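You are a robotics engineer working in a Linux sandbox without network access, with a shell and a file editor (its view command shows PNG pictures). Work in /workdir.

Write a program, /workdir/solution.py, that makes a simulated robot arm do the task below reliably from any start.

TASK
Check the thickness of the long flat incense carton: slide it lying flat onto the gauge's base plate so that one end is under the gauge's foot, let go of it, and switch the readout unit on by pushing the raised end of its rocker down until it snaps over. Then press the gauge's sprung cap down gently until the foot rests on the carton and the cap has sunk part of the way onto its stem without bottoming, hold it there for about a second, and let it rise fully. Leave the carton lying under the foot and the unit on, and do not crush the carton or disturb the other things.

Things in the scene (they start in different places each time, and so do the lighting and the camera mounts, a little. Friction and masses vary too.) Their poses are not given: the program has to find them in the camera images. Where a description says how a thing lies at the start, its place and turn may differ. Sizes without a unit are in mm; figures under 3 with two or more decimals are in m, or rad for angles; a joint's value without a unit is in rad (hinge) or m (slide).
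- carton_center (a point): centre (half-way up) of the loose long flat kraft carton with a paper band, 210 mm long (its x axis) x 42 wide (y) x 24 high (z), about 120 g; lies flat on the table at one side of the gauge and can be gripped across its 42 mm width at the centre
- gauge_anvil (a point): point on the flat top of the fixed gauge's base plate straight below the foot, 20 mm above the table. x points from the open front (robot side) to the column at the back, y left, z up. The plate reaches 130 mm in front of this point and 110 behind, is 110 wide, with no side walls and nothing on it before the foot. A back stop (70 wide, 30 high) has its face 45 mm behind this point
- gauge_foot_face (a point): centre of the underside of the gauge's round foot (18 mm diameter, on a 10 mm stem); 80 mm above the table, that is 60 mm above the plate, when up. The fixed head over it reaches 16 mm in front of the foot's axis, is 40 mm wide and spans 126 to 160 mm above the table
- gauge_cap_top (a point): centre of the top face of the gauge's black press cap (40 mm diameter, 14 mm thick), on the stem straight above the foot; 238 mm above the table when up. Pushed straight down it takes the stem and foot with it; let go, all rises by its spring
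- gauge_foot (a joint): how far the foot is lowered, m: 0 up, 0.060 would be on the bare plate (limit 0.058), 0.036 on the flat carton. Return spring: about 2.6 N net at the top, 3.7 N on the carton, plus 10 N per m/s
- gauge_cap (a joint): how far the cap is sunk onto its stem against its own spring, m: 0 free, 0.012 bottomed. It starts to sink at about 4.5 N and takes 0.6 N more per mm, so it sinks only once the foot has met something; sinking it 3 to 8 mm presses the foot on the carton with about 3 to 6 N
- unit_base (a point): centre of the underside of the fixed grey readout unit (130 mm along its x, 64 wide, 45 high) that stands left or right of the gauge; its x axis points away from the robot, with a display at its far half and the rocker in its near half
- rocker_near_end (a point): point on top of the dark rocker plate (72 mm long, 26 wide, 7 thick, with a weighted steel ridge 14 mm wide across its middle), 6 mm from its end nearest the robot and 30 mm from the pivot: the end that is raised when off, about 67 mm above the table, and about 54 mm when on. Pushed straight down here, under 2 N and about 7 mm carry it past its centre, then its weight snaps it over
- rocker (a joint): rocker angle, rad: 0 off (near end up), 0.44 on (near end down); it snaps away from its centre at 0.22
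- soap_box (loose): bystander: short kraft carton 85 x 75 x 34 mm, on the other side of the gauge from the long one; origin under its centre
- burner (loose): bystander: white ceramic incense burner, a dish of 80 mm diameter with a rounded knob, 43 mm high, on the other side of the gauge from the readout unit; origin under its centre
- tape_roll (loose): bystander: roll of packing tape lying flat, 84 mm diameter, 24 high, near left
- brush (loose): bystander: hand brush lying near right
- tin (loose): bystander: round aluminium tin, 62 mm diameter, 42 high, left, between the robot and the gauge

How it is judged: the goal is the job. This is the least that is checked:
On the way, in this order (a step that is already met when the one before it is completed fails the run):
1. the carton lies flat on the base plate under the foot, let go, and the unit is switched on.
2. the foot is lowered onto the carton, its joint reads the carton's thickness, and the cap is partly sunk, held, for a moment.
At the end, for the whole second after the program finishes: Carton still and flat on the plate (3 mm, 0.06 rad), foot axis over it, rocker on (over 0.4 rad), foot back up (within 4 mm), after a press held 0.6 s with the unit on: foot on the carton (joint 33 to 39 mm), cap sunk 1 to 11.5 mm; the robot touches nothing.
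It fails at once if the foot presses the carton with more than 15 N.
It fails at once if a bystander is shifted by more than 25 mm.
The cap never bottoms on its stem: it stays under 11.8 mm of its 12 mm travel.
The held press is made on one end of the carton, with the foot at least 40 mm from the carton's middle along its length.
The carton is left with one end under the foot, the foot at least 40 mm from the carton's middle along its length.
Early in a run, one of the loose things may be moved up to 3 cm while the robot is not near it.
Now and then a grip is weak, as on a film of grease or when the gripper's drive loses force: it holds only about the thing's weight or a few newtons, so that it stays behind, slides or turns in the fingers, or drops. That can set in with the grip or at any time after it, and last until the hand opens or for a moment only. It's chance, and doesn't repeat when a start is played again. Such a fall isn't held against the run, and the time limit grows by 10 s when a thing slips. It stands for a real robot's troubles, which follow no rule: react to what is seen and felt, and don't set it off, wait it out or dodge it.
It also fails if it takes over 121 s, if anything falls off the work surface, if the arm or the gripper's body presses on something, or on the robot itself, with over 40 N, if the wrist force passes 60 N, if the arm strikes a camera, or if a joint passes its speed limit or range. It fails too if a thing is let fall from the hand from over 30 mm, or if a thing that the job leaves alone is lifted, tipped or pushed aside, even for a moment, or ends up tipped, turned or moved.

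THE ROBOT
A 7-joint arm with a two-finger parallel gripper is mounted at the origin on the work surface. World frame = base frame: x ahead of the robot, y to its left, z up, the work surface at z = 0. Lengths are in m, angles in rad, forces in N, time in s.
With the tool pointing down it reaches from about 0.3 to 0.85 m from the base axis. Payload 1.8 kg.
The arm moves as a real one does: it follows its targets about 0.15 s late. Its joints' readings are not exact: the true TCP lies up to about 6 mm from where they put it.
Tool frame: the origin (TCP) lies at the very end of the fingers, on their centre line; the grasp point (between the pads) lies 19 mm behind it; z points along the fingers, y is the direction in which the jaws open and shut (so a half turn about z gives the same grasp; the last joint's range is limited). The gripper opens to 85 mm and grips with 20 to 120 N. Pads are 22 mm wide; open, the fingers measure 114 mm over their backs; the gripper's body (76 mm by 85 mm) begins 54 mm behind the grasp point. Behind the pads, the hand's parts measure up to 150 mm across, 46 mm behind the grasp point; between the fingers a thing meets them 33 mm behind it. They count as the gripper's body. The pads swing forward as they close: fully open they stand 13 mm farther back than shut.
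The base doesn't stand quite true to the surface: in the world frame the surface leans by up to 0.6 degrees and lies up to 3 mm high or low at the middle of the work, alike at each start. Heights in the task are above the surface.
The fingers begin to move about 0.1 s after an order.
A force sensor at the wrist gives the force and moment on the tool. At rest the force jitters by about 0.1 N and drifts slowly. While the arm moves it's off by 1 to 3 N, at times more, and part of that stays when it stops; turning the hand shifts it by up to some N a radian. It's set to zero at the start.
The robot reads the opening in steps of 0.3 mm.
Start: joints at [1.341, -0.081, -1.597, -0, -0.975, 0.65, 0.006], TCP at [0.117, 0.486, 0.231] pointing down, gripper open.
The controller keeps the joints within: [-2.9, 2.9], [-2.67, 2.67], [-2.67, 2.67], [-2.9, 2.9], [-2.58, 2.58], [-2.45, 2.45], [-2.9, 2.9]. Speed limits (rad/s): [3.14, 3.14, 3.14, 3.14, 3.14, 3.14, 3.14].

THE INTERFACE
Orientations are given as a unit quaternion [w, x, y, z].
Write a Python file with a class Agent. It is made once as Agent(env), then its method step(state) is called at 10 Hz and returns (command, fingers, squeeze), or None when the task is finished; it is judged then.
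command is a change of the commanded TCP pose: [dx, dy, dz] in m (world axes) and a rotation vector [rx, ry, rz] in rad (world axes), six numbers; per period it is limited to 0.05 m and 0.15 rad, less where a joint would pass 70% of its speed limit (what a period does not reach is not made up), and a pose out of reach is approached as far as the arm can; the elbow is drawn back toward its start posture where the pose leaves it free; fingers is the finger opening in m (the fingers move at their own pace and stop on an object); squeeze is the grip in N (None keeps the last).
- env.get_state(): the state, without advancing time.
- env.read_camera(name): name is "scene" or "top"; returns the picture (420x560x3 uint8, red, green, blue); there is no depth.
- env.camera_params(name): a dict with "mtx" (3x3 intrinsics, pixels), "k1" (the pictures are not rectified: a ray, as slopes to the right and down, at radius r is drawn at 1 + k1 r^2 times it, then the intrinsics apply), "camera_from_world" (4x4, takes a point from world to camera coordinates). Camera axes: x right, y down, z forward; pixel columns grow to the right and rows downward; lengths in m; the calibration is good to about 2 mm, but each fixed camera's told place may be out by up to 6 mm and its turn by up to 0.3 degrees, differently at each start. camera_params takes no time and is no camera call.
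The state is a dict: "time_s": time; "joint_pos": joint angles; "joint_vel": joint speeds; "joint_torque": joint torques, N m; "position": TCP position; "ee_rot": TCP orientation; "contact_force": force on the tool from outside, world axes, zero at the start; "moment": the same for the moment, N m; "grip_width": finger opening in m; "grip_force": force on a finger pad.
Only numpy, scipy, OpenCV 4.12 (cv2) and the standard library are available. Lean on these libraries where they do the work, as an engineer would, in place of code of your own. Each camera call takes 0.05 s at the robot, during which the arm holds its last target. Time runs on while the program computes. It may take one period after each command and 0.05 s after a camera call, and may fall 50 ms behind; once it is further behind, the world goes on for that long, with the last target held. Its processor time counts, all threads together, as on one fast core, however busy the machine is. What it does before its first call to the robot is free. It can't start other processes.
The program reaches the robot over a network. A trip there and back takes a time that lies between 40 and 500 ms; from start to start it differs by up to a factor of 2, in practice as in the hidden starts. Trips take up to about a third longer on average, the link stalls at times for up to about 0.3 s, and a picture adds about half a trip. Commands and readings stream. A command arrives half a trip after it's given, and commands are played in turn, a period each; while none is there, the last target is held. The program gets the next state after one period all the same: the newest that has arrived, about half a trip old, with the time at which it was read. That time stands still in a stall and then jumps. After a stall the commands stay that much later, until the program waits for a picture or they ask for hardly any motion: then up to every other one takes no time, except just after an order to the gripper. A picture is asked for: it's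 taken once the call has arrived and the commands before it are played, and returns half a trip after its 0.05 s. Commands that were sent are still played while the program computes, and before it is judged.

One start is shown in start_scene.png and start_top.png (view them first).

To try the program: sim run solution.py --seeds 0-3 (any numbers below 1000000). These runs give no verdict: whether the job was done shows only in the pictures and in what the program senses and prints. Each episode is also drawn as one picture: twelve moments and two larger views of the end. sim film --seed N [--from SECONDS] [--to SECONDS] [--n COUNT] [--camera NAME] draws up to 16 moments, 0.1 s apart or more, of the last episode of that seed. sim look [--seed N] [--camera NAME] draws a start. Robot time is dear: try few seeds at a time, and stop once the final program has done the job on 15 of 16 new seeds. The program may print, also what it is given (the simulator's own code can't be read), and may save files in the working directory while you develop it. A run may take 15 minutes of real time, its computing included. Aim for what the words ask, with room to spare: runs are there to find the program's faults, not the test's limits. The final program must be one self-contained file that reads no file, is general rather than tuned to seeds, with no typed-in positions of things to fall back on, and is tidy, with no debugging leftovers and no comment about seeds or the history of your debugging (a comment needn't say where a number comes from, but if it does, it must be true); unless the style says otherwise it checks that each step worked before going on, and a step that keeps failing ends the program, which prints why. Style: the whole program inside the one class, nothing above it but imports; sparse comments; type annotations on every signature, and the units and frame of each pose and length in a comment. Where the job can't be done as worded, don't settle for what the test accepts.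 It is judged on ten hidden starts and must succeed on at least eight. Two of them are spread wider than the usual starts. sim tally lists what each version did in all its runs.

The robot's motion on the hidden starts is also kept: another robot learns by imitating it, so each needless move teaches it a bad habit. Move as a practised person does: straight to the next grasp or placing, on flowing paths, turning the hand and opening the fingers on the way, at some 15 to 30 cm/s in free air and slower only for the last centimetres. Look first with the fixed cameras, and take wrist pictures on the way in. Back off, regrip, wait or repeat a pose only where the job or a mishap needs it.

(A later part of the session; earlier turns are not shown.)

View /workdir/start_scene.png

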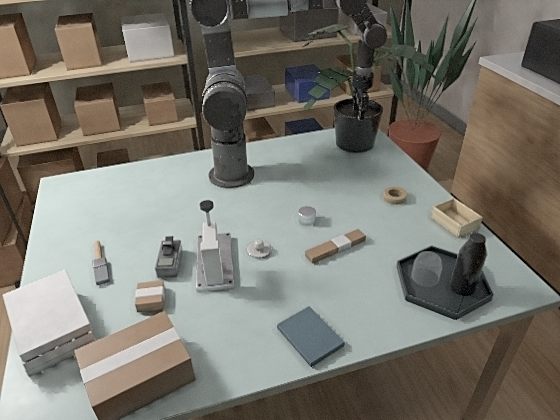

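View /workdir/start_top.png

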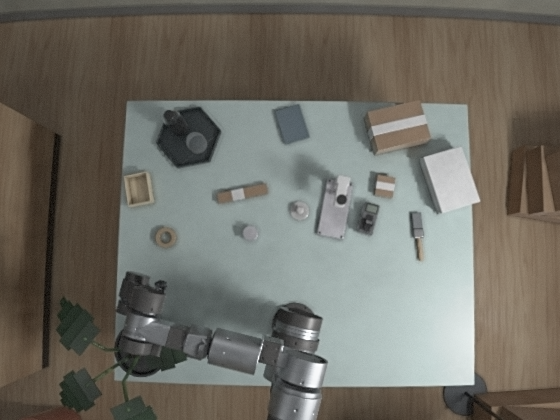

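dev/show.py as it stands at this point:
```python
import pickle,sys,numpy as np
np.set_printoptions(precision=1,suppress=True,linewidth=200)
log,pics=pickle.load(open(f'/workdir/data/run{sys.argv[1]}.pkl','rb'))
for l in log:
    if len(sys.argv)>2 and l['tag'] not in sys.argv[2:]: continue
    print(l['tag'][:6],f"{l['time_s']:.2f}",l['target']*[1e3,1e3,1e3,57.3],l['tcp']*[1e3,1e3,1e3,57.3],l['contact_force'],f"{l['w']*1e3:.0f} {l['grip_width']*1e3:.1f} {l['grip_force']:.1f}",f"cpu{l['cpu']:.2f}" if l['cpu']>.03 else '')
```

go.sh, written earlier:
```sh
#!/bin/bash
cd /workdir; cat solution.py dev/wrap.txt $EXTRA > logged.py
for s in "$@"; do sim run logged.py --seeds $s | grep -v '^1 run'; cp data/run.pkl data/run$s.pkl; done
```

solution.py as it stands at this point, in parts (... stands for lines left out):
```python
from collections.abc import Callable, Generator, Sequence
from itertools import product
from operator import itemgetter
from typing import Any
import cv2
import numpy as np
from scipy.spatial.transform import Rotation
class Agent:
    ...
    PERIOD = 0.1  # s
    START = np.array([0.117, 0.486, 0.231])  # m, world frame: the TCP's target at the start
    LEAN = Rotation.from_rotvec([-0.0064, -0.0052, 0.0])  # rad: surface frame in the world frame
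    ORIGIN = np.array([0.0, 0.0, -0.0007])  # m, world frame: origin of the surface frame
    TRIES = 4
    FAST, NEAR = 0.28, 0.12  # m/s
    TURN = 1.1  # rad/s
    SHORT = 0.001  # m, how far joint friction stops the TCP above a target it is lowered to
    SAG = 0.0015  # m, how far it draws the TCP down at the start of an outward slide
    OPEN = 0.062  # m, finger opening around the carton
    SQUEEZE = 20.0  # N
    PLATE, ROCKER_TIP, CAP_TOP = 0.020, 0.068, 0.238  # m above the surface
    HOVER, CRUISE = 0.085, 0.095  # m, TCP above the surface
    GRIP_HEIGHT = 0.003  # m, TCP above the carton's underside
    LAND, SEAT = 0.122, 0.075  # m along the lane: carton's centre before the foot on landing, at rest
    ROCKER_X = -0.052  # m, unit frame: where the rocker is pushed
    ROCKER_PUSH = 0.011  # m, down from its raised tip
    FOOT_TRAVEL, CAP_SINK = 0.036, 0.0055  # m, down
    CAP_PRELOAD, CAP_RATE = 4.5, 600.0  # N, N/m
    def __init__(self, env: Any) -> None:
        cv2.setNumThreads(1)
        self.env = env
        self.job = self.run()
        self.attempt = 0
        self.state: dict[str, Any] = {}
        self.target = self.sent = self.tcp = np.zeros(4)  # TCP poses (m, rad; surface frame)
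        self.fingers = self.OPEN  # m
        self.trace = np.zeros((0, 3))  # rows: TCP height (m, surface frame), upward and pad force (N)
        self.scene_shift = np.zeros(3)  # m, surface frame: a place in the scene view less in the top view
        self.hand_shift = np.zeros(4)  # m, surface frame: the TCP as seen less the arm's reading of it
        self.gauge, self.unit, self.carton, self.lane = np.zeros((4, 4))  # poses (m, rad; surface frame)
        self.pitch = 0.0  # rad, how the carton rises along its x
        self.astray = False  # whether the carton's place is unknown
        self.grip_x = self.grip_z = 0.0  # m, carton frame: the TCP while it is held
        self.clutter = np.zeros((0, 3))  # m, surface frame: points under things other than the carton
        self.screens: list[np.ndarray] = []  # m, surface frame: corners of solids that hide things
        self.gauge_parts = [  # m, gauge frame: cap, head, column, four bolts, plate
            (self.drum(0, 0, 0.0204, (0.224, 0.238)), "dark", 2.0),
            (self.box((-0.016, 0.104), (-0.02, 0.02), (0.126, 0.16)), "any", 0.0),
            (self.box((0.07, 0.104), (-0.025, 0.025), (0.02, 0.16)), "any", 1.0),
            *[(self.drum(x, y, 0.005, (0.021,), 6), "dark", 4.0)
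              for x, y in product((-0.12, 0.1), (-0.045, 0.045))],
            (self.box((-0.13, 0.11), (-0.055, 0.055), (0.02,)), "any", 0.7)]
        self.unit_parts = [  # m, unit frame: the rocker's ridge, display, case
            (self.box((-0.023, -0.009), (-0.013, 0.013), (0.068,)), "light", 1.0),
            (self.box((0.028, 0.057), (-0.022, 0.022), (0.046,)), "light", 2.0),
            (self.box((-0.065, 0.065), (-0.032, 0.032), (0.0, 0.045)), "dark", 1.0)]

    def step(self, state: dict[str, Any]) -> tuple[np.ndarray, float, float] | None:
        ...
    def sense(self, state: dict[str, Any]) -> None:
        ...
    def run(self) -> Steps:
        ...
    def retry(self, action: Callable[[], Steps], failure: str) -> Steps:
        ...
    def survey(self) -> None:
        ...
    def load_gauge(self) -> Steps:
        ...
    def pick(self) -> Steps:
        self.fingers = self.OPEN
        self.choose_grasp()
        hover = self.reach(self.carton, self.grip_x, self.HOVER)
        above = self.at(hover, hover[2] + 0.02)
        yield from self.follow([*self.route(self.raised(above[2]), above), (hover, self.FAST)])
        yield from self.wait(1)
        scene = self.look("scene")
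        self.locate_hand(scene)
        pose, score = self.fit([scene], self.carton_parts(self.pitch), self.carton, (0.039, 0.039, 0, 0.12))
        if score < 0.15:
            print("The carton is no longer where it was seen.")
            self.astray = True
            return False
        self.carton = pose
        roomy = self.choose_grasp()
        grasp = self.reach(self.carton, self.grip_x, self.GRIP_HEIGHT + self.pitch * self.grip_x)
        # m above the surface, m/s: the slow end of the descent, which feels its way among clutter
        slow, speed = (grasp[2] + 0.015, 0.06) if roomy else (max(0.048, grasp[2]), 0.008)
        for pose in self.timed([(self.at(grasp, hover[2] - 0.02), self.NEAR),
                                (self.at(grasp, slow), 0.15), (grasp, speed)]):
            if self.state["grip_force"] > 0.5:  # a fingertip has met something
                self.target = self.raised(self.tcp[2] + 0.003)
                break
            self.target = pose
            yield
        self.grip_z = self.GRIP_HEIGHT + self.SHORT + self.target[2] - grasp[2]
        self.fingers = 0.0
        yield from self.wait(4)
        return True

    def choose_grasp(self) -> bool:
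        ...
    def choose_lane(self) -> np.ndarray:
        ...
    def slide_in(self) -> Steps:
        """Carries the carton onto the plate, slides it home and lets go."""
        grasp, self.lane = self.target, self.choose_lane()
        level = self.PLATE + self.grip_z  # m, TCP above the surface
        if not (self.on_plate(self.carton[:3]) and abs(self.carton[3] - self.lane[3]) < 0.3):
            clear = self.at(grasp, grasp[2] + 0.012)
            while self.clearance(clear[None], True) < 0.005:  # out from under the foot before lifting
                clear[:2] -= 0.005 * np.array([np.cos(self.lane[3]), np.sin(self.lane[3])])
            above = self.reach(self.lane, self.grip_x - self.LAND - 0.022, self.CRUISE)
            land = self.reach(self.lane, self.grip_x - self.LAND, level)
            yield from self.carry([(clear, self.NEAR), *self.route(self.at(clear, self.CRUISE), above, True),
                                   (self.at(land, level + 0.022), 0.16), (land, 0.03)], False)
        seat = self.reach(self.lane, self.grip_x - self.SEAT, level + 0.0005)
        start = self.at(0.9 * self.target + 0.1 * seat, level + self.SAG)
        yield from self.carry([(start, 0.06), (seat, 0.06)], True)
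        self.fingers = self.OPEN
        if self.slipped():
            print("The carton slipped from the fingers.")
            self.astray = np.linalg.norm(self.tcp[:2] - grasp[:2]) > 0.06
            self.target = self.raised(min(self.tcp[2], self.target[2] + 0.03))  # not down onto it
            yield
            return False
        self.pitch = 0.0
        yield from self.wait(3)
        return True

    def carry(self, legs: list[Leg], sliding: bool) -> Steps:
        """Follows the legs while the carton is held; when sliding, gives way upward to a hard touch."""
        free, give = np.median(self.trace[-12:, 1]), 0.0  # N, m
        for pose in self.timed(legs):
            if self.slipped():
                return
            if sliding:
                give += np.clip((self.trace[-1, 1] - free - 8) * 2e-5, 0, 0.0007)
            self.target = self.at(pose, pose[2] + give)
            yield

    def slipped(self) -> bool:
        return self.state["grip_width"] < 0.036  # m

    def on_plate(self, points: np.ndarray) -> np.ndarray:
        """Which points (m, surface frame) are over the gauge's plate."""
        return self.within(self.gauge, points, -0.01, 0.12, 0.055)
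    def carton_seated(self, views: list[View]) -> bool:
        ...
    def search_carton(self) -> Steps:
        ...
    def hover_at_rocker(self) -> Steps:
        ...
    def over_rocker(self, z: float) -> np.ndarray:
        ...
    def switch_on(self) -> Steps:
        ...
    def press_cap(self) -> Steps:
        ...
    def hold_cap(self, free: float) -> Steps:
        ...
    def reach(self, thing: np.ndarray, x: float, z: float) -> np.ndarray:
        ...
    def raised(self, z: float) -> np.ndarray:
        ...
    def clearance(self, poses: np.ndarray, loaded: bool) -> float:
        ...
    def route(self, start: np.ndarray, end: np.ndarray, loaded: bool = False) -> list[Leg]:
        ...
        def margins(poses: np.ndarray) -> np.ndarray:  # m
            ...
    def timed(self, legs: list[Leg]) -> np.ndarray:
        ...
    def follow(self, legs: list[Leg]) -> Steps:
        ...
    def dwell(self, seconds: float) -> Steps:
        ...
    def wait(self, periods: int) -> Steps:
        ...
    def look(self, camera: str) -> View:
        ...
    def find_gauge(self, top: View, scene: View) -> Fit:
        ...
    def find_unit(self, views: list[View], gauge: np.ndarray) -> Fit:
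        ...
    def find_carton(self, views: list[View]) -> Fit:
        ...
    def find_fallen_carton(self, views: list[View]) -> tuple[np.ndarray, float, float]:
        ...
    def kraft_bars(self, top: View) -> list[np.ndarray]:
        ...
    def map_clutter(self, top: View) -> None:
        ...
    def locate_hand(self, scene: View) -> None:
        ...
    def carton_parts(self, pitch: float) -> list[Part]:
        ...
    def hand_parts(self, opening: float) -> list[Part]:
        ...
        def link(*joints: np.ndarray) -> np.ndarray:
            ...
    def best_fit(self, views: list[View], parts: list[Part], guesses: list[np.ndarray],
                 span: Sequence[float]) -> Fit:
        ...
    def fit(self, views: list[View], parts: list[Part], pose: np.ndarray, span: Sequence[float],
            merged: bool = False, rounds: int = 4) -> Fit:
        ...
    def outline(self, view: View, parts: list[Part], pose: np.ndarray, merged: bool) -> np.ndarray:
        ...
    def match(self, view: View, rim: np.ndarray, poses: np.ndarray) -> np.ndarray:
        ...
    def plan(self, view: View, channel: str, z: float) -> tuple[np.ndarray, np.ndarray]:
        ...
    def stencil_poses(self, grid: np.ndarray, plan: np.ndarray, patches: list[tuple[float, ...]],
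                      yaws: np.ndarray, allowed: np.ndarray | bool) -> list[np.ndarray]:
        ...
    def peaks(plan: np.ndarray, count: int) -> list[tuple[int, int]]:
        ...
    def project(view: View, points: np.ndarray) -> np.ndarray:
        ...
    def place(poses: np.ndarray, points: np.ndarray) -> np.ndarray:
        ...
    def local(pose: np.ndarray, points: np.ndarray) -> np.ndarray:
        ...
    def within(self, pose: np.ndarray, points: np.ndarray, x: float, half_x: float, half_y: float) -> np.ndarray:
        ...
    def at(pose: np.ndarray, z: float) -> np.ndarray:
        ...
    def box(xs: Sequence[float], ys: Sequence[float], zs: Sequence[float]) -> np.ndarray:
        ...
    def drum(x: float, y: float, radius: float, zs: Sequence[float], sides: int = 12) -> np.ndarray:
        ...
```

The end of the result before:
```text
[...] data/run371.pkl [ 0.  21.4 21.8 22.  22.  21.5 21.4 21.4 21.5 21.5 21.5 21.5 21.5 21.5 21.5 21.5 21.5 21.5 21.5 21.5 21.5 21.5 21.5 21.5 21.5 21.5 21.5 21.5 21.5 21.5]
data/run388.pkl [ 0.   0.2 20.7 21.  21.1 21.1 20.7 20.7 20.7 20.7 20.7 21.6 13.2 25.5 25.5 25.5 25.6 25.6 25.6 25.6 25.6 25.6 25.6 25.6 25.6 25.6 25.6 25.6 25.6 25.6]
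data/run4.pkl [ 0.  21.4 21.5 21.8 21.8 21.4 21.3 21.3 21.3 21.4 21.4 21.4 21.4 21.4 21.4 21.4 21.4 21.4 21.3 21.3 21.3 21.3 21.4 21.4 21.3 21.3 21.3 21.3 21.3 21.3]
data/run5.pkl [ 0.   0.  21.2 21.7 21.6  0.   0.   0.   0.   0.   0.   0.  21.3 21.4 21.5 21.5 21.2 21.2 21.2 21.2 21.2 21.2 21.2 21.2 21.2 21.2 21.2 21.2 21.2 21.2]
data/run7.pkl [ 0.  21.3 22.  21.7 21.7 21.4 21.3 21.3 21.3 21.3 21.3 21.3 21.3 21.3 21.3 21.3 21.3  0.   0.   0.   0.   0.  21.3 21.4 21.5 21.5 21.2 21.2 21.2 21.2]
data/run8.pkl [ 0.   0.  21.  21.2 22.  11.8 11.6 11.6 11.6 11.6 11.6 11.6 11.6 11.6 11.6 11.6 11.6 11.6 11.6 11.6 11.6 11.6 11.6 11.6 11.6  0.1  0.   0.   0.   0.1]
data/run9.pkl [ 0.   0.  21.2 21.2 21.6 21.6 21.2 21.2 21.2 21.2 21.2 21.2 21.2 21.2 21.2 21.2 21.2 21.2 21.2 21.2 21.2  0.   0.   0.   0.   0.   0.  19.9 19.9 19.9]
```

```bash
cd /workdir && cp solution.py dev/prev_solution.py && python - <<'E'
s=open('solution.py').read()
old=s[s.index('            yield from self.carry([(clear, self.NEAR), *self.route'):s.index('        self.fingers = self.OPEN\n        if self.slipped():')]
new='''            level = yield from self.carry([(clear, self.NEAR), *self.route(self.at(clear, self.CRUISE), above, True),
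                                           (self.at(land, level + 0.022), 0.16), (land, 0.03)])
        yield from self.slide(level)
'''
s=s.replace(old,new)
old=s[s.index('    def carry(self, legs'):s.index('    def slipped(self)')]
new='''    def carry(self, legs: list[Leg]) -> Steps:
        """Takes the carton along the legs to the plate; returns the TCP's height there (m, surface frame)."""
        lifted, (land, _) = self.target[2] + 0.003, legs[-1]  # m; m, rad; surface frame
        self.trace = self.trace[-1:]
        for pose in self.timed(legs):
            height, _, pad = self.trace.T
            wavered = np.any(abs(pad[height > lifted] - self.SQUEEZE) > 3.5)
            if self.slipped() or (wavered and pose[2] < min(self.target[2], land[2] + 0.018)):
                break
            self.target = pose
            yield
        # After a wavering grip the carton may hang low, so the rest of the way down is felt for.
        free = np.median(self.trace[-8:, 1])  # N
        while not self.slipped() and self.target[2] > land[2] + 0.0006:
            if self.trace[-1, 1] - free > 5:
                return self.tcp[2]
            self.target = self.at(land, self.target[2] - 0.0006)
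            yield
        return land[2]

    def slide(self, level: float) -> Steps:
        """Slides the carton home with the TCP at this level (m, surface frame), giving way to a hard touch."""
        seat = self.reach(self.lane, self.grip_x - self.SEAT, level + 0.0005)
        start = self.at(0.9 * self.target + 0.1 * seat, level + self.SAG)
        free, give, floor = np.median(self.trace[-12:, 1]), 0.0, 0.0  # N, m, m above the surface
        for pose in self.timed([(start, 0.06), (seat, 0.06)]):
            if self.slipped():
                return
            excess = self.trace[-1, 1] - free - 8  # N
            if excess > 0:
                give, floor = give + min(excess * 2e-5, 0.0007), max(floor, self.tcp[2] + 0.001)
            self.target = self.at(pose, max(pose[2] + give, floor))
            yield

'''
s=s.replace(old,new)
open('solution.py','w').write(s)
E
sed -i "s/if l\['tag'\]=='carry'\]\[8:\]/if l['tag'] in('carry','slide')][8:]/; s/in('slide_in','carry')/in('slide_in','carry','slide')/" dev/wrap.txt
cat > dev/mis_low_sig.txt <<'E'

Base2 = Agent
class Agent(Base2):
    # grips 12 mm deeper down the pads than believed, and fakes the pad-force signature of a brief slip
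    def step(self,s):
        if getattr(self,'up',0) and self.log[-1]['tag']=='carry' and s['grip_force']>15: s=dict(s,grip_force=s['grip_force']+5)
        r=super().step(s)
        if r is None: return r
        tag=self.log[-1]['tag']; want=0.012 if (tag=='pick' or (tag=='carry' and self.target[2]<0.06 and not getattr(self,'up',0))) else 0
        if tag=='carry' and self.target[2]>0.06: self.up=1
        r[0][2]+=want-getattr(self,'off',0); self.off=want
        return r
E
python dev/show.py 8 carry slide_in | cut -c1-150 | head -34
EXTRA=dev/mis_low_sig.txt dev/go.sh 3; python dev/show.py 3 carry slide slide_in | cut -c1-150 | tail -50
```

```text
carry 6.86 [ 479.7 -268.9    4.3  102.7] [ 480.1 -268.9    4.   102.7] [ 1.3 -0.8 -0.3] 0 61.4 0.0 cpu0.03
carry 6.96 [ 479.7 -268.9   10.1  102.7] [ 480.1 -268.9    3.8  102.7] [ 1.5 -0.5 -0.1] 0 47.7 0.0 
carry 7.07 [ 479.7 -268.9   23.4  102.7] [ 480.7 -269.3    4.   102.7] [ 2.3 -0.8  0.1] 0 41.6 21.0 
carry 7.17 [ 479.7 -268.6   44.3  102.6] [ 480.5 -269.2    4.   102.7] [ 1.6 -0.4  2.3] 0 41.6 21.2 
carry 7.26 [ 479.4 -266.4   66.6  101.7] [ 480.5 -269.2    3.8  102.7] [ 1.6 -0.4  1.6] 0 41.3 22.0 
carry 7.37 [ 478.5 -260.3   83.9   99.3] [ 480.4 -269.1    3.7  102.7] [ 1.7 -0.7  0.7] 0 41.6 11.8 
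carry 7.45 [ 476.9 -249.3   92.3   94.9] [ 479.4 -268.6    4.   102.7] [ 2.6 -0.9 -2.3] 0 41.6 11.6 
carry 7.57 [ 474.9 -235.    95.    89.2] [ 473.5 -265.3   13.1  102.7] [ 0.8  0.2 -2.5] 0 41.6 11.6 
carry 7.67 [ 472.6 -219.2   95.    82.9] [ 476.2 -266.7   33.7  102.5] [ 1.  -0.7 -1.7] 0 41.6 11.6 
carry 7.77 [ 470.4 -203.4   95.    76.6] [ 479.9 -267.    58.6  101.6] [ 2.1 -0.2 -0.1] 0 41.6 11.6 
carry 7.87 [ 468.1 -187.6   95.    70.3] [ 480.4 -262.7   78.4   99.5] [ 1.4 -0.5  0.1] 0 41.6 11.6 
carry 7.96 [ 465.8 -171.8   95.    64. ] [ 480.  -254.7   90.5   96.2] [-0.3 -0.3 -1.1] 0 41.6 11.6 
carry 8.07 [ 463.6 -156.    95.    57.7] [ 481.3 -242.5  100.    90.9] [ 1.6 -0.6 -0.3] 0 41.6 11.6 
carry 8.17 [ 461.3 -140.2   95.    51.4] [ 476.8 -226.1  100.6   85. ] [-0.6 -0.7 -0.6] 0 41.6 11.6 
carry 8.25 [ 459.  -124.4   95.    45.1] [ 474.8 -212.8  100.7   79.9] [-0.2 -0.6 -1.3] 0 41.6 11.6 
carry 8.35 [ 456.7 -108.6   95.    38.8] [ 472.7 -197.   100.9   73.7] [ 0.1  0.5 -1.3] 0 41.6 11.6 
carry 8.46 [454.5 -92.8  95.   32.5] [ 470.3 -179.6  101.    66.9] [ 0.1  0.6 -1.6] 0 41.6 11.6 
carry 8.56 [452.2 -77.   95.   26.2] [ 468.1 -163.7  101.    60.6] [-1.4  0.9 -1.2] 0 41.6 11.6 
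carry 8.66 [450.3 -61.8  94.4  20.1] [ 466.  -147.7  101.1   54.2] [-1.3  1.3 -1.2] 0 41.6 11.6 
carry 8.76 [449.7 -48.8  91.7  15. ] [ 463.8 -131.7  101.2   47.9] [-1.4  2.2 -1.1] 0 41.6 11.6 
carry 8.86 [451.3 -39.6  85.1  11.5] [ 461.5 -115.7  101.2   41.6] [-0.8  2.  -1. ] 0 41.6 11.6 
carry 8.97 [455.6 -34.8  74.2   9.9] [459.1 -98.4 101.2  34.8] [-0.4  1.9 -1.1] 0 41.6 11.6 
carry 9.07 [460.7 -32.7  62.    9.5] [456.9 -82.5 101.2  28.5] [-1.3  2.4 -0.6] 0 41.6 11.6 
carry 9.16 [465.  -32.   51.2   9.5] [455.2 -68.2 100.9  23. ] [-1.9  2.3 -0.7] 0 41.6 11.6 
carry 9.26 [467.2 -31.7  44.3   9.5] [454.4 -54.3  99.2  17.7] [-2.   4.4 -0.9] 0 41.6 11.6 
carry 9.37 [467.9 -31.5  40.    9.5] [453.3 -42.5  94.9  13.5] [-2.8  3.9  0.6] 0 42.3 0.1 
carry 9.47 [467.9 -31.5  37.    9.5] [458.3 -36.1  87.6  11.1] [-1.6  3.9 -0.4] 0 44.1 0.0 
carry 9.55 [467.9 -31.5  34.    9.5] [461.8 -33.   77.9  10.1] [-2.5  4.3  0.3] 0 44.1 0.0 
slide_ 9.65 [467.9 -31.5  63.8   9.5] [465.6 -31.4  63.8   9.6] [-1.2  3.6 -0.3] 62 31.9 0.0 
carry 16.56 [421.   -7.3  13.3  23.4] [421.1  -7.1  13.   23.4] [-1.6  2.9 -0.1] 0 61.4 0.0 
carry 16.67 [421.   -7.3  19.1  23.4] [421.2  -7.2  12.7  23.4] [-1.6  2.1 -0.1] 0 46.2 0.1 
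carry 16.77 [421.   -7.3  32.4  23.4] [421.2  -7.1  12.9  23.4] [-2.3  3.1  3.3] 0 42.0 20.5 
carry 16.86 [421.1  -7.9  52.3  23. ] [421.2  -7.1  12.9  23.4] [-2.1  2.9  2.5] 0 42.0 20.4 
carry 16.96 [421.7 -10.5  72.6  21.7] [421.2  -7.1  12.9  23.4] [-2.3  2.9  2.6] 0 42.0 20.4 
seed 3: ran (17.07 s, 0.11 s of it while the program computed)
  peaks (forces smoothed over 0.04 s; joint_speed as a share of its limit): {'wrist_N': 53.27, 'joint_speed': 0.16}
  printed:
    0.8 survey [0.4908 0.0154 0.     0.05  ] [ 0.4524  0.1528  0.     -0.035 ] [0.4365 0.4204 0.     0.9367] [0.0067 0.0037 0.    ]
    3.2 fit hand 1 from [0. 0. 0. 0.] by [-0.0218 -0.0023  0.      0.    ] 0.9017
    3.2 fit kraft 1 from [0.4365 0.4204 0.     0.9367] by [ 0.0004 -0.0026  0.      0.005 ] 0.3304
    The carton slipped from the fingers.
    6.6 fit hand 1 from [-0.0218 -0.0023  0.      0.    ] by [-0.0022  0.003   0.      0.    ] 0.8891
    6.6 fit kraft 1 from [0.4369 0.4178 0.     0.9417] by [ 0.0098 -0.0038  0.     -0.015 ] 0.3561
    The carton slipped from the fingers.
    10.0 fit hand 1 from [-0.024   0.0007  0.      0.    ] by [-0.0004  0.      0.      0.    ] 0.9051
    10.0 fit kraft 1 from [0.4466 0.414  0.     0.9267] by [ 0.0131 -0.0049  0.     -0.005 ] 0.3689
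    The carton slipped from the fingers.
    13.3 fit hand 1 from [-0.0244  0.0007  0.      0.    ] by [0.0004 0.     0.     0.    ] 0.9117
    13.3 fit kraft 1 from [0.4598 0.4091 0.     0.9217] by [ 0.0109 -0.0049  0.     -0.005 ] 0.371
    The carton slipped from the fingers.
    Stopped: the carton could not be laid under the foot.
    15.2 end grip 16.5503 slideF 45.0056 rocker low 0 [] cap z 0.0228 pad 28.2532 n 125
    scores [('dark', 0.52), ('dark', 0.61), ('light', 0.38), ('kraft', 0.33)]
seed 3 drawn, picture: /workdir/pics/film_72_3.png
carry 4.93 [458.6 420.    4.3  54. ] [458.3 421.3  18.6  54. ] [-8.2  2.3 18.4] 0 59.6 9.7 cpu0.10
carry 5.04 [458.6 420.   10.1  54. ] [458.2 423.8  21.4  54.1] [-12.5   3.8  35.2] 0 44.1 17.7 
slide_ 5.14 [458.6 420.   22.9  54. ] [458.9 425.   22.9  54.1] [-13.6   4.3  42.2] 62 30.7 25.9 
carry 8.19 [470.6 413.2   4.3  53.1] [470.5 413.6  18.2  53.1] [-1.7 -2.5  9.8] 0 62.0 5.0 cpu0.10
carry 8.29 [470.6 413.2  10.1  53.1] [469.5 414.8  19.3  53.1] [-8.7  0.9 21.9] 0 56.2 10.9 
carry 8.39 [470.6 413.2  23.4  53.1] [469.1 417.4  21.6  53.1] [-13.9   3.4  39.2] 0 41.6 19.5 
slide_ 8.48 [470.6 413.2  23.4  53.1] [468.9 419.1  22.9  53.1] [-17.6   5.7  43.3] 62 28.3 26.7 
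carry 11.62 [484.1 408.4   4.3  52.8] [483.9 409.1  18.4  52.8] [-5.3  0.4 18.6] 0 60.8 9.8 cpu0.08
carry 11.72 [484.1 408.4  10.1  52.8] [483.1 411.7  20.9  52.9] [-13.7   5.   34.8] 0 46.5 17.6 
slide_ 11.82 [484.1 408.4  22.8  52.8] [484.1 413.   22.8  52.9] [-15.4   6.   44.8] 62 30.1 22.4 
carry 14.88 [494.6 403.5   4.3  52.5] [494.6 404.   18.2  52.5] [-3.  -1.6 15. ] 0 61.4 7.9 cpu0.09
carry 14.97 [494.6 403.5  10.1  52.5] [492.7 407.1  20.7  52.6] [-12.8   3.1  32.9] 0 47.7 16.6 
slide_ 15.08 [494.6 403.5  22.6  52.5] [493.  409.1  22.6  52.5] [-16.    5.2  45. ] 62 31.6 22.4
```

```bash
cd /workdir && for f in dev/mis_low_sig.txt dev/mis_low.txt; do sed -i "s/if (tag=='pick' or (tag=='carry' and self.target\[2\]<0.06 and not getattr(self,'up',0)))/if (tag in('pick','carry') and self.target[2]<0.06 and not getattr(self,'up',0))/" $f; done; grep want= dev/mis_low*.txt
EXTRA=dev/mis_low_sig.txt dev/go.sh 3; python dev/show.py 3 carry slide slide_in | cut -c1-150 | tail -50
```

```text
dev/mis_low.txt:        tag=self.log[-1]['tag']; want=0.010 if (tag in('pick','carry') and self.target[2]<0.06 and not getattr(self,'up',0)) else 0
dev/mis_low_sig.txt:        tag=self.log[-1]['tag']; want=0.012 if (tag in('pick','carry') and self.target[2]<0.06 and not getattr(self,'up',0)) else 0
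seed 3: ran (27.35 s, 0.09 s of it while the program computed)
  peaks (forces smoothed over 0.04 s; joint_speed as a share of its limit): {'wrist_N': 14.23, 'joint_speed': 0.2}
  printed:
    0.8 survey [0.4908 0.0154 0.     0.05  ] [ 0.4524  0.1528  0.     -0.035 ] [0.4365 0.4204 0.     0.9367] [0.0067 0.0037 0.    ]
    3.2 fit hand 1 from [0. 0. 0. 0.] by [-0.0105 -0.009   0.      0.    ] 0.9102
    3.2 fit kraft 1 from [0.4365 0.4204 0.     0.9367] by [ 0.0004 -0.0026  0.      0.    ] 0.3308
    The carton slipped from the fingers.
    7.1 fit hand 1 from [-0.0105 -0.009   0.      0.    ] by [ 0.0004 -0.0008  0.      0.    ] 0.9072
    7.1 fit kraft 1 from [0.4369 0.4178 0.     0.9367] by [ 0.0052 -0.0037  0.     -0.015 ] 0.3507
    17.9 fit hand 1 from [-0.0101 -0.0098  0.      0.    ] by [0.0026 0.0008 0.     0.    ] 0.9463
    17.9 fit kraft 1 from [0.4009 0.0109 0.02   0.05  ] by [0.0176 0.0004 0.     0.    ] 0.2539
    Carton in place: foot 72 mm from its middle, 1 mm aside.
    17.9 seated True [0.0724 0.0005]
    Unit on: the rocker snapped over.
    Foot held on the carton, cap sunk 5.2 mm.
    Done.
    25.4 end grip 0.0 slideF 16.7496 rocker low 0.0575 [(65.5, 0.11), (63.1, 0.05), (60.8, 0.01)] cap z 0.1966 pad 3.7282 n 7
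    scores [('dark', 0.52), ('dark', 0.61), ('light', 0.38), ('kraft', 0.33)]
seed 3 drawn, picture: /workdir/pics/film_73_3.png
carry 11.07 [378.1  19.   45.    2.9] [371.6  52.1  99.8   6.9] [-0.6 -1.4 -1.5] 0 41.3 26.4 
carry 11.18 [379.   19.   44.4   2.9] [369.5  33.4  94.1   4.6] [ 0.6 -1.1 -1. ] 0 41.3 26.4 
carry 11.28 [379.   19.   43.8   2.9] [369.5  24.3  86.7   3.5] [-1.3 -1.8 -0.5] 0 41.3 26.4 
carry 11.38 [379.   19.   43.2   2.9] [374.5  20.7  73.2   3. ] [ 0.8 -1.  -0.7] 0 41.3 26.4 
carry 11.46 [379.   19.   42.6   2.9] [374.9  19.8  60.7   2.9] [-0.5 -1.5 -1.8] 0 41.3 26.4 
carry 11.57 [379.   19.   42.    2.9] [376.4  19.5  49.5   2.9] [-0.  -0.8 -1.9] 0 41.3 26.4 
carry 11.68 [379.   19.   41.4   2.9] [377.8  19.5  45.7   2.9] [-0.  -1.4 -1.5] 0 41.3 26.4 
carry 11.78 [379.   19.   40.8   2.9] [379.   19.6  45.    2.9] [-0.  -1.1 -1.3] 0 41.3 26.4 
carry 11.88 [379.   19.   40.2   2.9] [379.6  19.5  44.6   2.9] [ 0.2 -1.1 -1.1] 0 41.3 26.4 
carry 11.97 [379.   19.   39.6   2.9] [379.1  19.4  43.6   2.9] [-0.  -1.1 -1.5] 0 41.3 26.4 
carry 12.07 [379.   19.   39.    2.9] [379.   19.3  42.7   2.9] [ 0.1 -1.3 -1.3] 0 41.3 26.4 
carry 12.18 [379.   19.   38.4   2.9] [378.9  19.3  42.    2.9] [ 0.2 -1.  -1. ] 0 41.3 26.4 
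carry 12.28 [379.   19.   37.8   2.9] [378.9  19.3  41.3   2.9] [ 0.  -1.2 -1.1] 0 41.3 26.4 
carry 12.38 [379.   19.   37.2   2.9] [378.9  19.3  40.7   2.9] [-0.2 -1.1 -1.1] 0 41.3 26.4 
carry 12.47 [379.   19.   36.6   2.9] [378.8  19.3  40.1   2.9] [-0.1 -1.3 -1.2] 0 41.3 26.4 
carry 12.57 [379.   19.   36.    2.9] [378.8  19.3  39.5   2.9] [ 0.  -1.2 -1. ] 0 41.3 26.4 
carry 12.68 [379.   19.   35.4   2.9] [378.8  19.3  38.8   2.9] [ 0.2 -1.  -1.3] 0 41.3 26.4 
carry 12.78 [379.   19.   34.8   2.9] [378.8  19.3  38.2   2.9] [ 0.2 -1.2 -1.2] 0 41.3 26.4 
carry 12.87 [379.   19.   34.2   2.9] [378.8  19.3  37.7   2.9] [-0.1 -1.2 -1.1] 0 41.3 26.4 
carry 12.97 [379.   19.   33.6   2.9] [378.8  19.3  37.    2.9] [ 0.2 -1.  -1.2] 0 41.3 26.4 
carry 13.07 [379.   19.   33.    2.9] [378.8  19.3  36.4   2.9] [-0.1 -1.3 -1.3] 0 41.3 26.4 
carry 13.18 [379.   19.   32.4   2.9] [378.8  19.3  35.8   2.9] [ 0.2 -1.  -1.2] 0 41.3 26.4 
carry 13.28 [379.   19.   31.8   2.9] [378.8  19.3  35.2   2.9] [-0.3 -1.5 -1.2] 0 41.3 26.4 
carry 13.38 [379.   19.   31.2   2.9] [378.8  19.3  34.7   2.9] [ 0.1 -1.3 -1.1] 0 41.3 26.4 
carry 13.47 [379.   19.   30.6   2.9] [378.8  19.3  34.1   2.9] [-0.  -1.2 -1.2] 0 41.3 26.4 
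carry 13.57 [379.   19.   30.    2.9] [378.8  19.3  33.5   2.9] [-0.2 -0.9 -1.3] 0 41.3 26.4 
carry 13.66 [379.   19.   29.4   2.9] [378.8  19.3  33.    2.9] [ 0.1 -1.  -1.2] 0 41.3 26.4 
carry 13.78 [379.   19.   28.8   2.9] [378.8  19.3  32.3   2.9] [-0.  -1.3 -1.1] 0 41.3 26.4 
carry 13.88 [379.   19.   28.2   2.9] [378.8  19.3  31.7   2.9] [-0.  -1.3 -1.3] 0 41.3 26.4 
carry 13.97 [379.   19.   27.6   2.9] [378.8  19.3  31.2   2.9] [ 0.1 -1.1 -1.2] 0 41.3 26.4 
carry 14.07 [379.   19.   27.    2.9] [378.8  19.3  30.5   2.9] [-0.3 -1.  -1.2] 0 41.3 26.4 
carry 14.18 [379.   19.   26.4   2.9] [378.8  19.3  29.9   2.9] [ 0.1 -1.2 -1.1] 0 41.3 26.4 
carry 14.28 [379.   19.   25.8   2.9] [378.8  19.3  29.3   2.9] [ 0.2 -1.  -1.1] 0 41.3 26.4 
carry 14.37 [379.   19.   25.2   2.9] [378.8  19.3  28.8   2.9] [ 0.2 -1.  -1.1] 0 41.3 26.4 
carry 14.48 [379.   19.   24.6   2.9] [378.8  19.3  28.1   2.9] [ 0.1 -1.1 -1.3] 0 41.3 26.4 
slide 14.57 [379.7  19.1  24.7   2.9] [378.8  19.3  27.5   2.9] [ 0.  -1.  -1.1] 0 41.3 26.4 
slide 14.68 [381.7  19.2  24.9   2.9] [378.8  19.3  26.9   2.9] [-0.1 -1.  -1.1] 0 41.3 21.4 
slide 14.78 [385.6  19.4  25.1   2.9] [378.8  19.3  26.3   2.9] [-0.1 -1.2 -1.3] 0 41.3 21.4 
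slide 14.87 [390.9  19.6  25.2   2.9] [378.8  19.3  25.8   2.9] [-0.2 -1.3 -1.2] 0 41.3 21.4 
slide 14.97 [396.9  19.9  25.2   2.9] [378.8  19.3  25.2   2.9] [-0.2 -1.  -1.2] 0 41.3 21.4 
slide 15.07 [402.9  20.2  25.    2.9] [379.   19.3  24.7   2.9] [-0.1 -1.3 -1.2] 0 41.3 21.4 
slide 15.17 [408.9  20.5  25.1   2.9] [378.8  19.3  23.4   2.8] [-0.7 -1.  16.7] 0 41.3 23.6 
slide 15.27 [414.8  20.8  25.    2.9] [379.4  19.2  23.4   2.9] [-4.7 -1.5  9.6] 0 41.3 22.5 
slide 15.38 [419.9  21.1  24.9   2.9] [385.2  19.6  23.4   2.9] [-2.2 -1.   6.5] 0 41.3 22.2 
slide 15.47 [423.6  21.3  24.8   2.9] [390.4  19.8  23.4   2.9] [-3.4 -1.1  7.8] 0 41.3 22.3 
slide 15.57 [425.4  21.3  24.8   2.9] [396.1  20.1  23.4   2.9] [-3.6 -1.4  8.7] 0 41.3 22.5 
slide 15.68 [426.   21.4  24.9   2.9] [402.4  20.4  23.4   2.9] [-3.5 -1.2  9.5] 0 41.3 22.5 
slide_ 15.78 [426.   21.4  24.9   2.9] [407.7  20.7  23.4   2.9] [-3.8 -1.1 10.4] 62 41.3 22.6 
slide_ 15.88 [426.   21.4  24.9   2.9] [413.3  20.9  23.4   2.9] [-4.5 -1.3 11.8] 62 41.3 22.8 
slide_ 15.97 [426.   21.4  24.9   2.9] [417.   21.1  23.4   2.8] [-4.4 -1.5 12.7] 62 41.3 22.9
```

```bash
cd /workdir && sed -i 's/land\[2\] + 0.018)):/land[2] + 0.014)):/; s/land\[2\] + 0.0006:/land[2] + 0.0007:/; s/self.target\[2\] - 0.0006)/self.target[2] - 0.0007)/' solution.py
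sed -i 's/want=0.012/want=0.009/' dev/mis_low_sig.txt
EXTRA=dev/mis_low_sig.txt dev/go.sh 1; python dev/show.py 1 carry slide slide_in | cut -c1-150 | tail -36
```

```text
seed 1: ran (22.12 s, 0.17 s of it while the program computed)
  peaks (forces smoothed over 0.04 s; joint_speed as a share of its limit): {'wrist_N': 21.02, 'joint_speed': 0.2}
  printed:
    0.7 survey [0.5885 0.0031 0.     0.265 ] [0.515  0.1278 0.     0.26  ] [0.5572 0.3619 0.     1.2231] [ 0.0146 -0.0135  0.    ]
    3.6 fit hand 1 from [0. 0. 0. 0.] by [-0.015  0.009  0.     0.   ] 0.9027
    3.6 fit kraft 1 from [0.5572 0.3619 0.     1.2231] by [-0.003   0.0011  0.      0.    ] 0.3555
    12.8 fit hand 1 from [-0.015  0.009  0.     0.   ] by [0.0019 0.0019 0.     0.    ] 0.8437
    12.8 fit kraft 1 from [ 0.5016 -0.0204  0.02    0.265 ] by [0.0008 0.0083 0.     0.    ] 0.3453
    Carton in place: foot 87 mm from its middle, -8 mm aside.
    12.8 seated True [ 0.0871 -0.0078]
    Unit on: the rocker snapped over.
    Foot held on the carton, cap sunk 4.8 mm.
    Done.
    20.3 end grip 21.422 slideF 20.5963 rocker low 0.0575 [(67.6, 0.09), (65.1, 0.09), (62.7, 0.04)] cap z 0.1968 pad 3.7015 n 7
    scores [('dark', 0.53), ('dark', 0.61), ('light', 0.42), ('kraft', 0.34)]
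seed 1 drawn, picture: /workdir/pics/film_74_1.png
carry 7.42 [478.8 -39.7  61.8  15.2] [477.9  33.3 102.5  25.5] [-2.9 -0.6 -1.4] 0 41.3 25.5 
carry 7.53 [483.  -38.6  51.1  15.2] [475.    7.  101.8  22.1] [-3.6 -1.2 -1.6] 0 41.3 25.5 
carry 7.63 [485.1 -38.   44.2  15.2] [473.1 -16.8  98.8  18.9] [-3.  -1.1 -1.7] 0 41.3 25.5 
carry 7.72 [485.8 -37.8  40.   15.2] [473.3 -30.5  95.   17. ] [-3.8 -1.5  0.1] 0 41.3 25.5 
carry 7.83 [485.8 -37.8  39.3  15.2] [478.3 -38.   83.1  15.9] [-3.2 -0.3  0.2] 0 41.3 25.5 
carry 7.92 [485.8 -37.8  38.6  15.2] [478.8 -39.5  68.2  15.4] [-4.1 -1.  -1.4] 0 41.3 25.5 
carry 8.03 [485.8 -37.8  37.9  15.2] [481.5 -39.2  54.1  15.3] [-3.3  0.5 -1.8] 0 41.3 25.5 
carry 8.12 [485.8 -37.8  37.2  15.2] [483.7 -39.   46.1  15.2] [-2.6 -0.2 -1.8] 0 41.3 25.5 
carry 8.22 [485.8 -37.8  36.5  15.2] [484.8 -39.   41.7  15.1] [-3.3 -0.4 -1.7] 0 41.3 25.5 
carry 8.32 [485.8 -37.8  35.8  15.2] [485.3 -38.8  40.3  15.1] [-3.5 -0.4 -1.5] 0 41.3 25.5 
carry 8.43 [485.8 -37.8  35.1  15.2] [486.  -38.8  39.7  15.1] [-3.2 -0.5 -1.3] 0 41.3 25.5 
carry 8.52 [485.8 -37.8  34.4  15.2] [485.9 -38.7  38.9  15.1] [-3.5 -0.4 -1.2] 0 41.3 25.5 
carry 8.63 [485.8 -37.8  33.7  15.2] [485.7 -38.3  37.8  15.1] [-3.4 -0.3 -1.1] 0 41.3 25.5 
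carry 8.72 [485.8 -37.8  33.   15.2] [485.6 -38.   37.   15.2] [-3.1 -0.2 -1.4] 0 41.3 25.5 
carry 8.82 [485.8 -37.8  32.3  15.2] [485.6 -37.9  36.2  15.2] [-3.3 -0.5 -1.2] 0 41.3 25.5 
carry 8.93 [485.8 -37.8  31.6  15.2] [485.6 -37.7  35.5  15.2] [-3.5 -0.2 -1.3] 0 41.3 25.5 
carry 9.02 [485.8 -37.8  30.9  15.2] [485.6 -37.6  34.8  15.2] [-3.2 -0.4 -1.5] 0 41.3 25.5 
carry 9.12 [485.8 -37.8  30.2  15.2] [485.6 -37.6  34.   15.2] [-3.4 -0.2 -1.3] 0 41.3 25.5 
carry 9.22 [485.8 -37.8  29.5  15.2] [485.6 -37.6  33.3  15.2] [-2.9 -0.3 -1.3] 0 41.3 25.5 
carry 9.32 [485.8 -37.8  28.8  15.2] [485.6 -37.6  32.7  15.2] [-3.4 -0.2 -1.2] 0 41.3 25.5 
slide 9.43 [486.2 -37.7  29.3  15.2] [485.6 -37.6  32.6  15.2] [-4.4 -0.   4.6] 0 41.3 26.0 
slide 9.53 [487.6 -37.3  33.6  15.2] [485.6 -37.6  32.6  15.2] [-5.7 -0.1  9.1] 0 41.3 21.4 
slide 9.62 [490.8 -36.5  33.6  15.2] [485.6 -37.6  32.5  15.2] [-6.5  0.1 13.3] 0 41.3 21.8 
slide 9.72 [495.3 -35.2  33.6  15.2] [485.6 -37.6  32.5  15.2] [-7.4  0.2 17. ] 0 41.3 22.1 
slide 9.82 [500.8 -33.7  34.4  15.2] [485.6 -37.6  32.5  15.2] [-8.4  0.5 20.1] 0 41.3 22.4 
slide 9.93 [506.6 -32.2  34.6  15.2] [485.6 -37.6  32.5  15.2] [-8.5 -0.1 20.6] 0 41.3 22.4 
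slide 10.03 [512.4 -30.6  34.7  15.2] [485.6 -37.6  32.5  15.2] [-7.8 -3.  16.2] 0 41.3 22.0 
slide 10.13 [518.2 -29.   34.7  15.2] [486.1 -37.1  32.5  15.1] [-9.5 -4.  16.7] 0 41.3 22.1 
slide 10.22 [523.5 -27.6  34.8  15.2] [488.7 -35.8  32.5  15.1] [-9.5 -2.6 16. ] 0 41.3 22.0 
slide 10.33 [527.6 -26.5  34.8  15.2] [495.3 -33.9  32.5  15.1] [-8.  -1.7 12.1] 0 41.3 21.7 
slide 10.43 [530.  -25.8  34.9  15.2] [500.5 -32.5  32.5  15.1] [-8.1 -1.5 12. ] 0 41.3 21.6 
slide 10.53 [531.  -25.6  34.9  15.2] [506.6 -30.8  32.5  15.1] [-8.  -1.7 11.5] 0 41.3 21.7 
slide 10.63 [531.1 -25.5  35.   15.2] [512.3 -29.2  32.6  15.1] [-8.  -1.6 11.5] 0 41.3 21.7 
slide_ 10.73 [531.1 -25.5  35.   15.2] [517.4 -27.9  32.5  15.1] [-8.3 -1.6 12.2] 62 41.3 21.7 
slide_ 10.82 [531.1 -25.5  35.   15.2] [521.1 -26.8  32.5  15.1] [-8.5 -1.2 12.5] 62 41.3 21.7 
slide_ 10.93 [531.1 -25.5  35.   15.2] [523.8 -26.1  32.6  15.1] [-8.1 -1.6 12.5] 62 41.3 21.7
```

View /workdir/pics/film_74_1.png

```bash
cd /workdir && python dev/show.py 1 slide_in hover_at_rocker | cut -c1-150 | head -14; cat dev/k.py dev/pics.py
```

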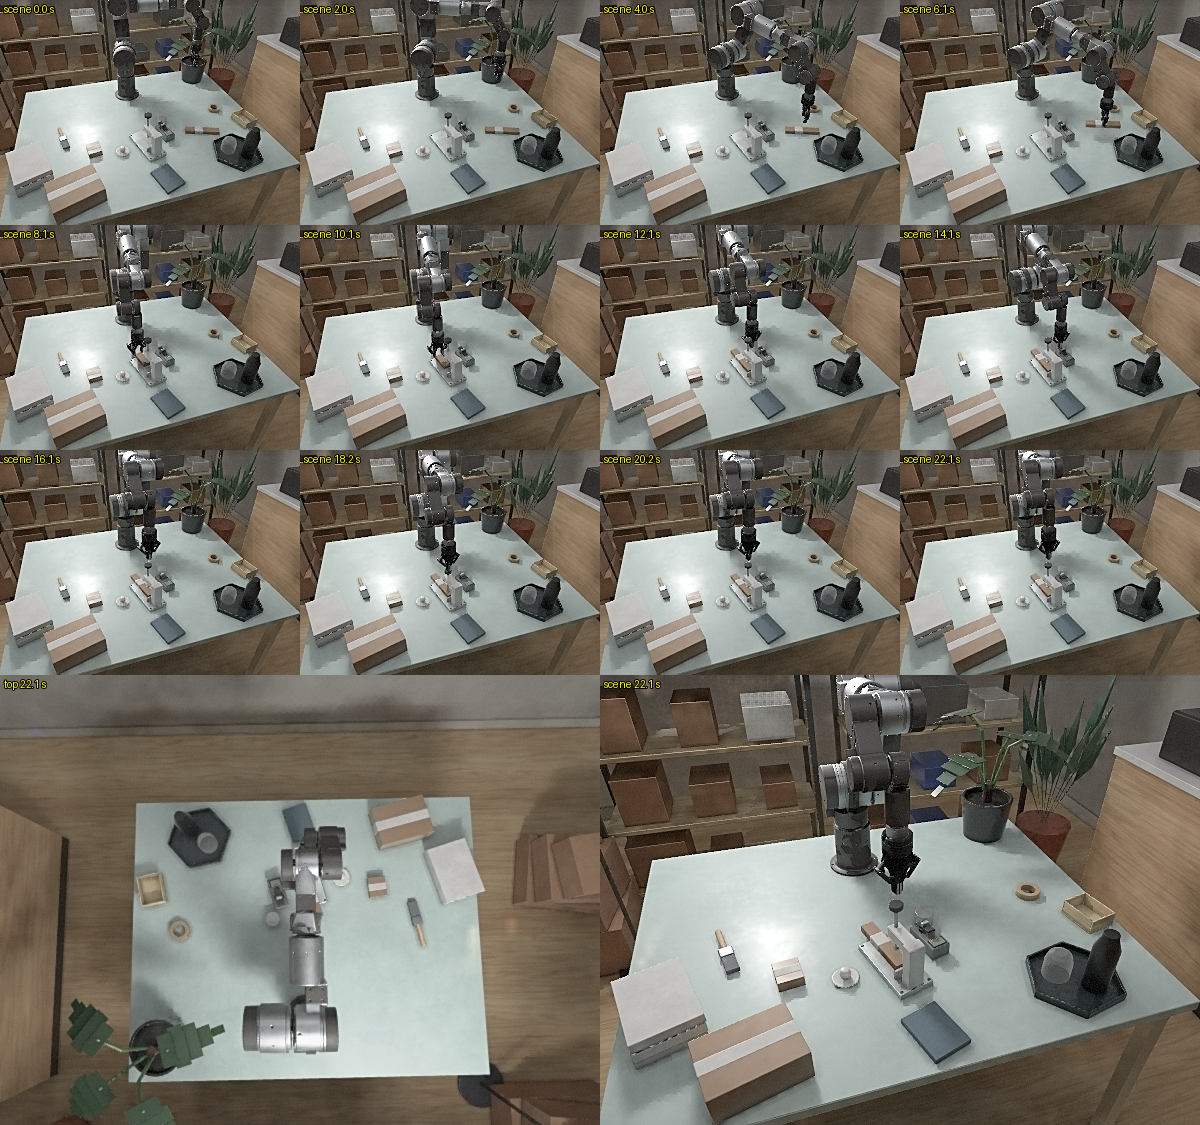

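```text
slide_ 10.73 [531.1 -25.5  35.   15.2] [517.4 -27.9  32.5  15.1] [-8.3 -1.6 12.2] 62 41.3 21.7 
slide_ 10.82 [531.1 -25.5  35.   15.2] [521.1 -26.8  32.5  15.1] [-8.5 -1.2 12.5] 62 41.3 21.7 
slide_ 10.93 [531.1 -25.5  35.   15.2] [523.8 -26.1  32.6  15.1] [-8.1 -1.6 12.5] 62 41.3 21.7 
hover_ 11.03 [531.1 -25.5  38.1  15.2] [525.1 -25.8  32.6  15.1] [-8.  -1.4 11.9] 62 41.3 21.7 
hover_ 11.12 [531.1 -25.5  47.5  15.2] [527.5 -25.3  32.   15.1] [-0.5  0.1 -0.3] 62 44.7 0.0 
hover_ 11.22 [530.3 -23.6  64.   15.2] [526.7 -25.1  31.1  15.2] [-3.9 -0.3 -0.2] 0 59.3 0.0 
hover_ 11.32 [527.7 -16.7  81.6  15.2] [528.9 -25.2  32.7  15.2] [-2.9 -0.1  0. ] 0 62.0 0.0 
hover_ 11.43 [521.9  -2.1  93.9  15.2] [530.3 -25.3  33.8  15.2] [-3.1 -0.2 -0.4] 0 62.0 0.0 
hover_ 11.53 [513.6  19.2  99.   15.2] [530.6 -25.3  35.8  15.1] [-2.7 -0.6 -1.3] 0 62.0 0.0 
hover_ 11.62 [503.7  44.3 100.   15.2] [529.2 -24.9  44.8  15.1] [-3.6 -0.8 -1.4] 0 58.4 0.0 
hover_ 11.73 [494.2  68.5 100.   15.2] [530.1 -22.3  63.4  15.1] [-2.7 -1.3 -0.4] 0 42.6 0.0 
hover_ 11.82 [486.6  87.8 100.   15.2] [529.2 -15.7  80.   15.1] [-2.4 -1.   0.6] 0 28.9 0.0 
hover_ 11.93 [482.1  99.5 100.   15.2] [524.9  -1.5  94.   15.1] [-3.4 -1.1  0.5] 0 13.7 0.0 
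hover_ 12.03 [480.1 104.4 100.   15.2] [520.8  19.  103.7  15.1] [-1.3 -1.3  1.1] 0 0.3 0.0 
from u import *
import sys
out=[]
for s in sys.argv[1:]:
    log,p=pickle.load(open(f'../data/run{s}.pkl','rb'))
    a,b=[x[1].astype(int)[160:320,70:450] for x in (p[1],p[-1])]
    out.append(np.hstack([b.astype(np.uint8)[...,::-1],np.clip(128+(b-a)*2,0,255).astype(np.uint8)[...,::-1]]))
if len(out)%2: out.append(out[0]*0)
cv2.imwrite('/tmp/o.png',cv2.resize(np.vstack([np.hstack(out[i:i+2]) for i in range(0,len(out),2)]),None,fx=1.3,fy=1.3,interpolation=cv2.INTER_CUBIC))
import sys;sys.path.insert(0,'/workdir')
from u import *
rows=[]
for sd in sys.argv[1:]:
  log,pics=pickle.load(open(f'/workdir/data/run{sd}.pkl','rb'))
  out=[]
  for k,(n,im,c,s,k0) in enumerate(pics):
    if k<2: continue
    g=pics[-1][4]['gauge']
    u,v=proj(c,np.r_[s['position'][:2],0.05] if k==2 else np.r_[g[:2]-[.04,0],.06]).astype(int)
    u=np.clip(u,80,480);v=np.clip(v,60,360)
    out.append(cv2.resize(im[v-60:v+50,u-80:u+80,::-1],None,fx=3,fy=3,interpolation=cv2.INTER_CUBIC))
  while len(out)%3: out.append(out[0]*0)
  rows+=[np.hstack(out[i:i+3]) for i in range(0,len(out),3)]
cv2.imwrite('/tmp/o.png',np.vstack(rows))
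```

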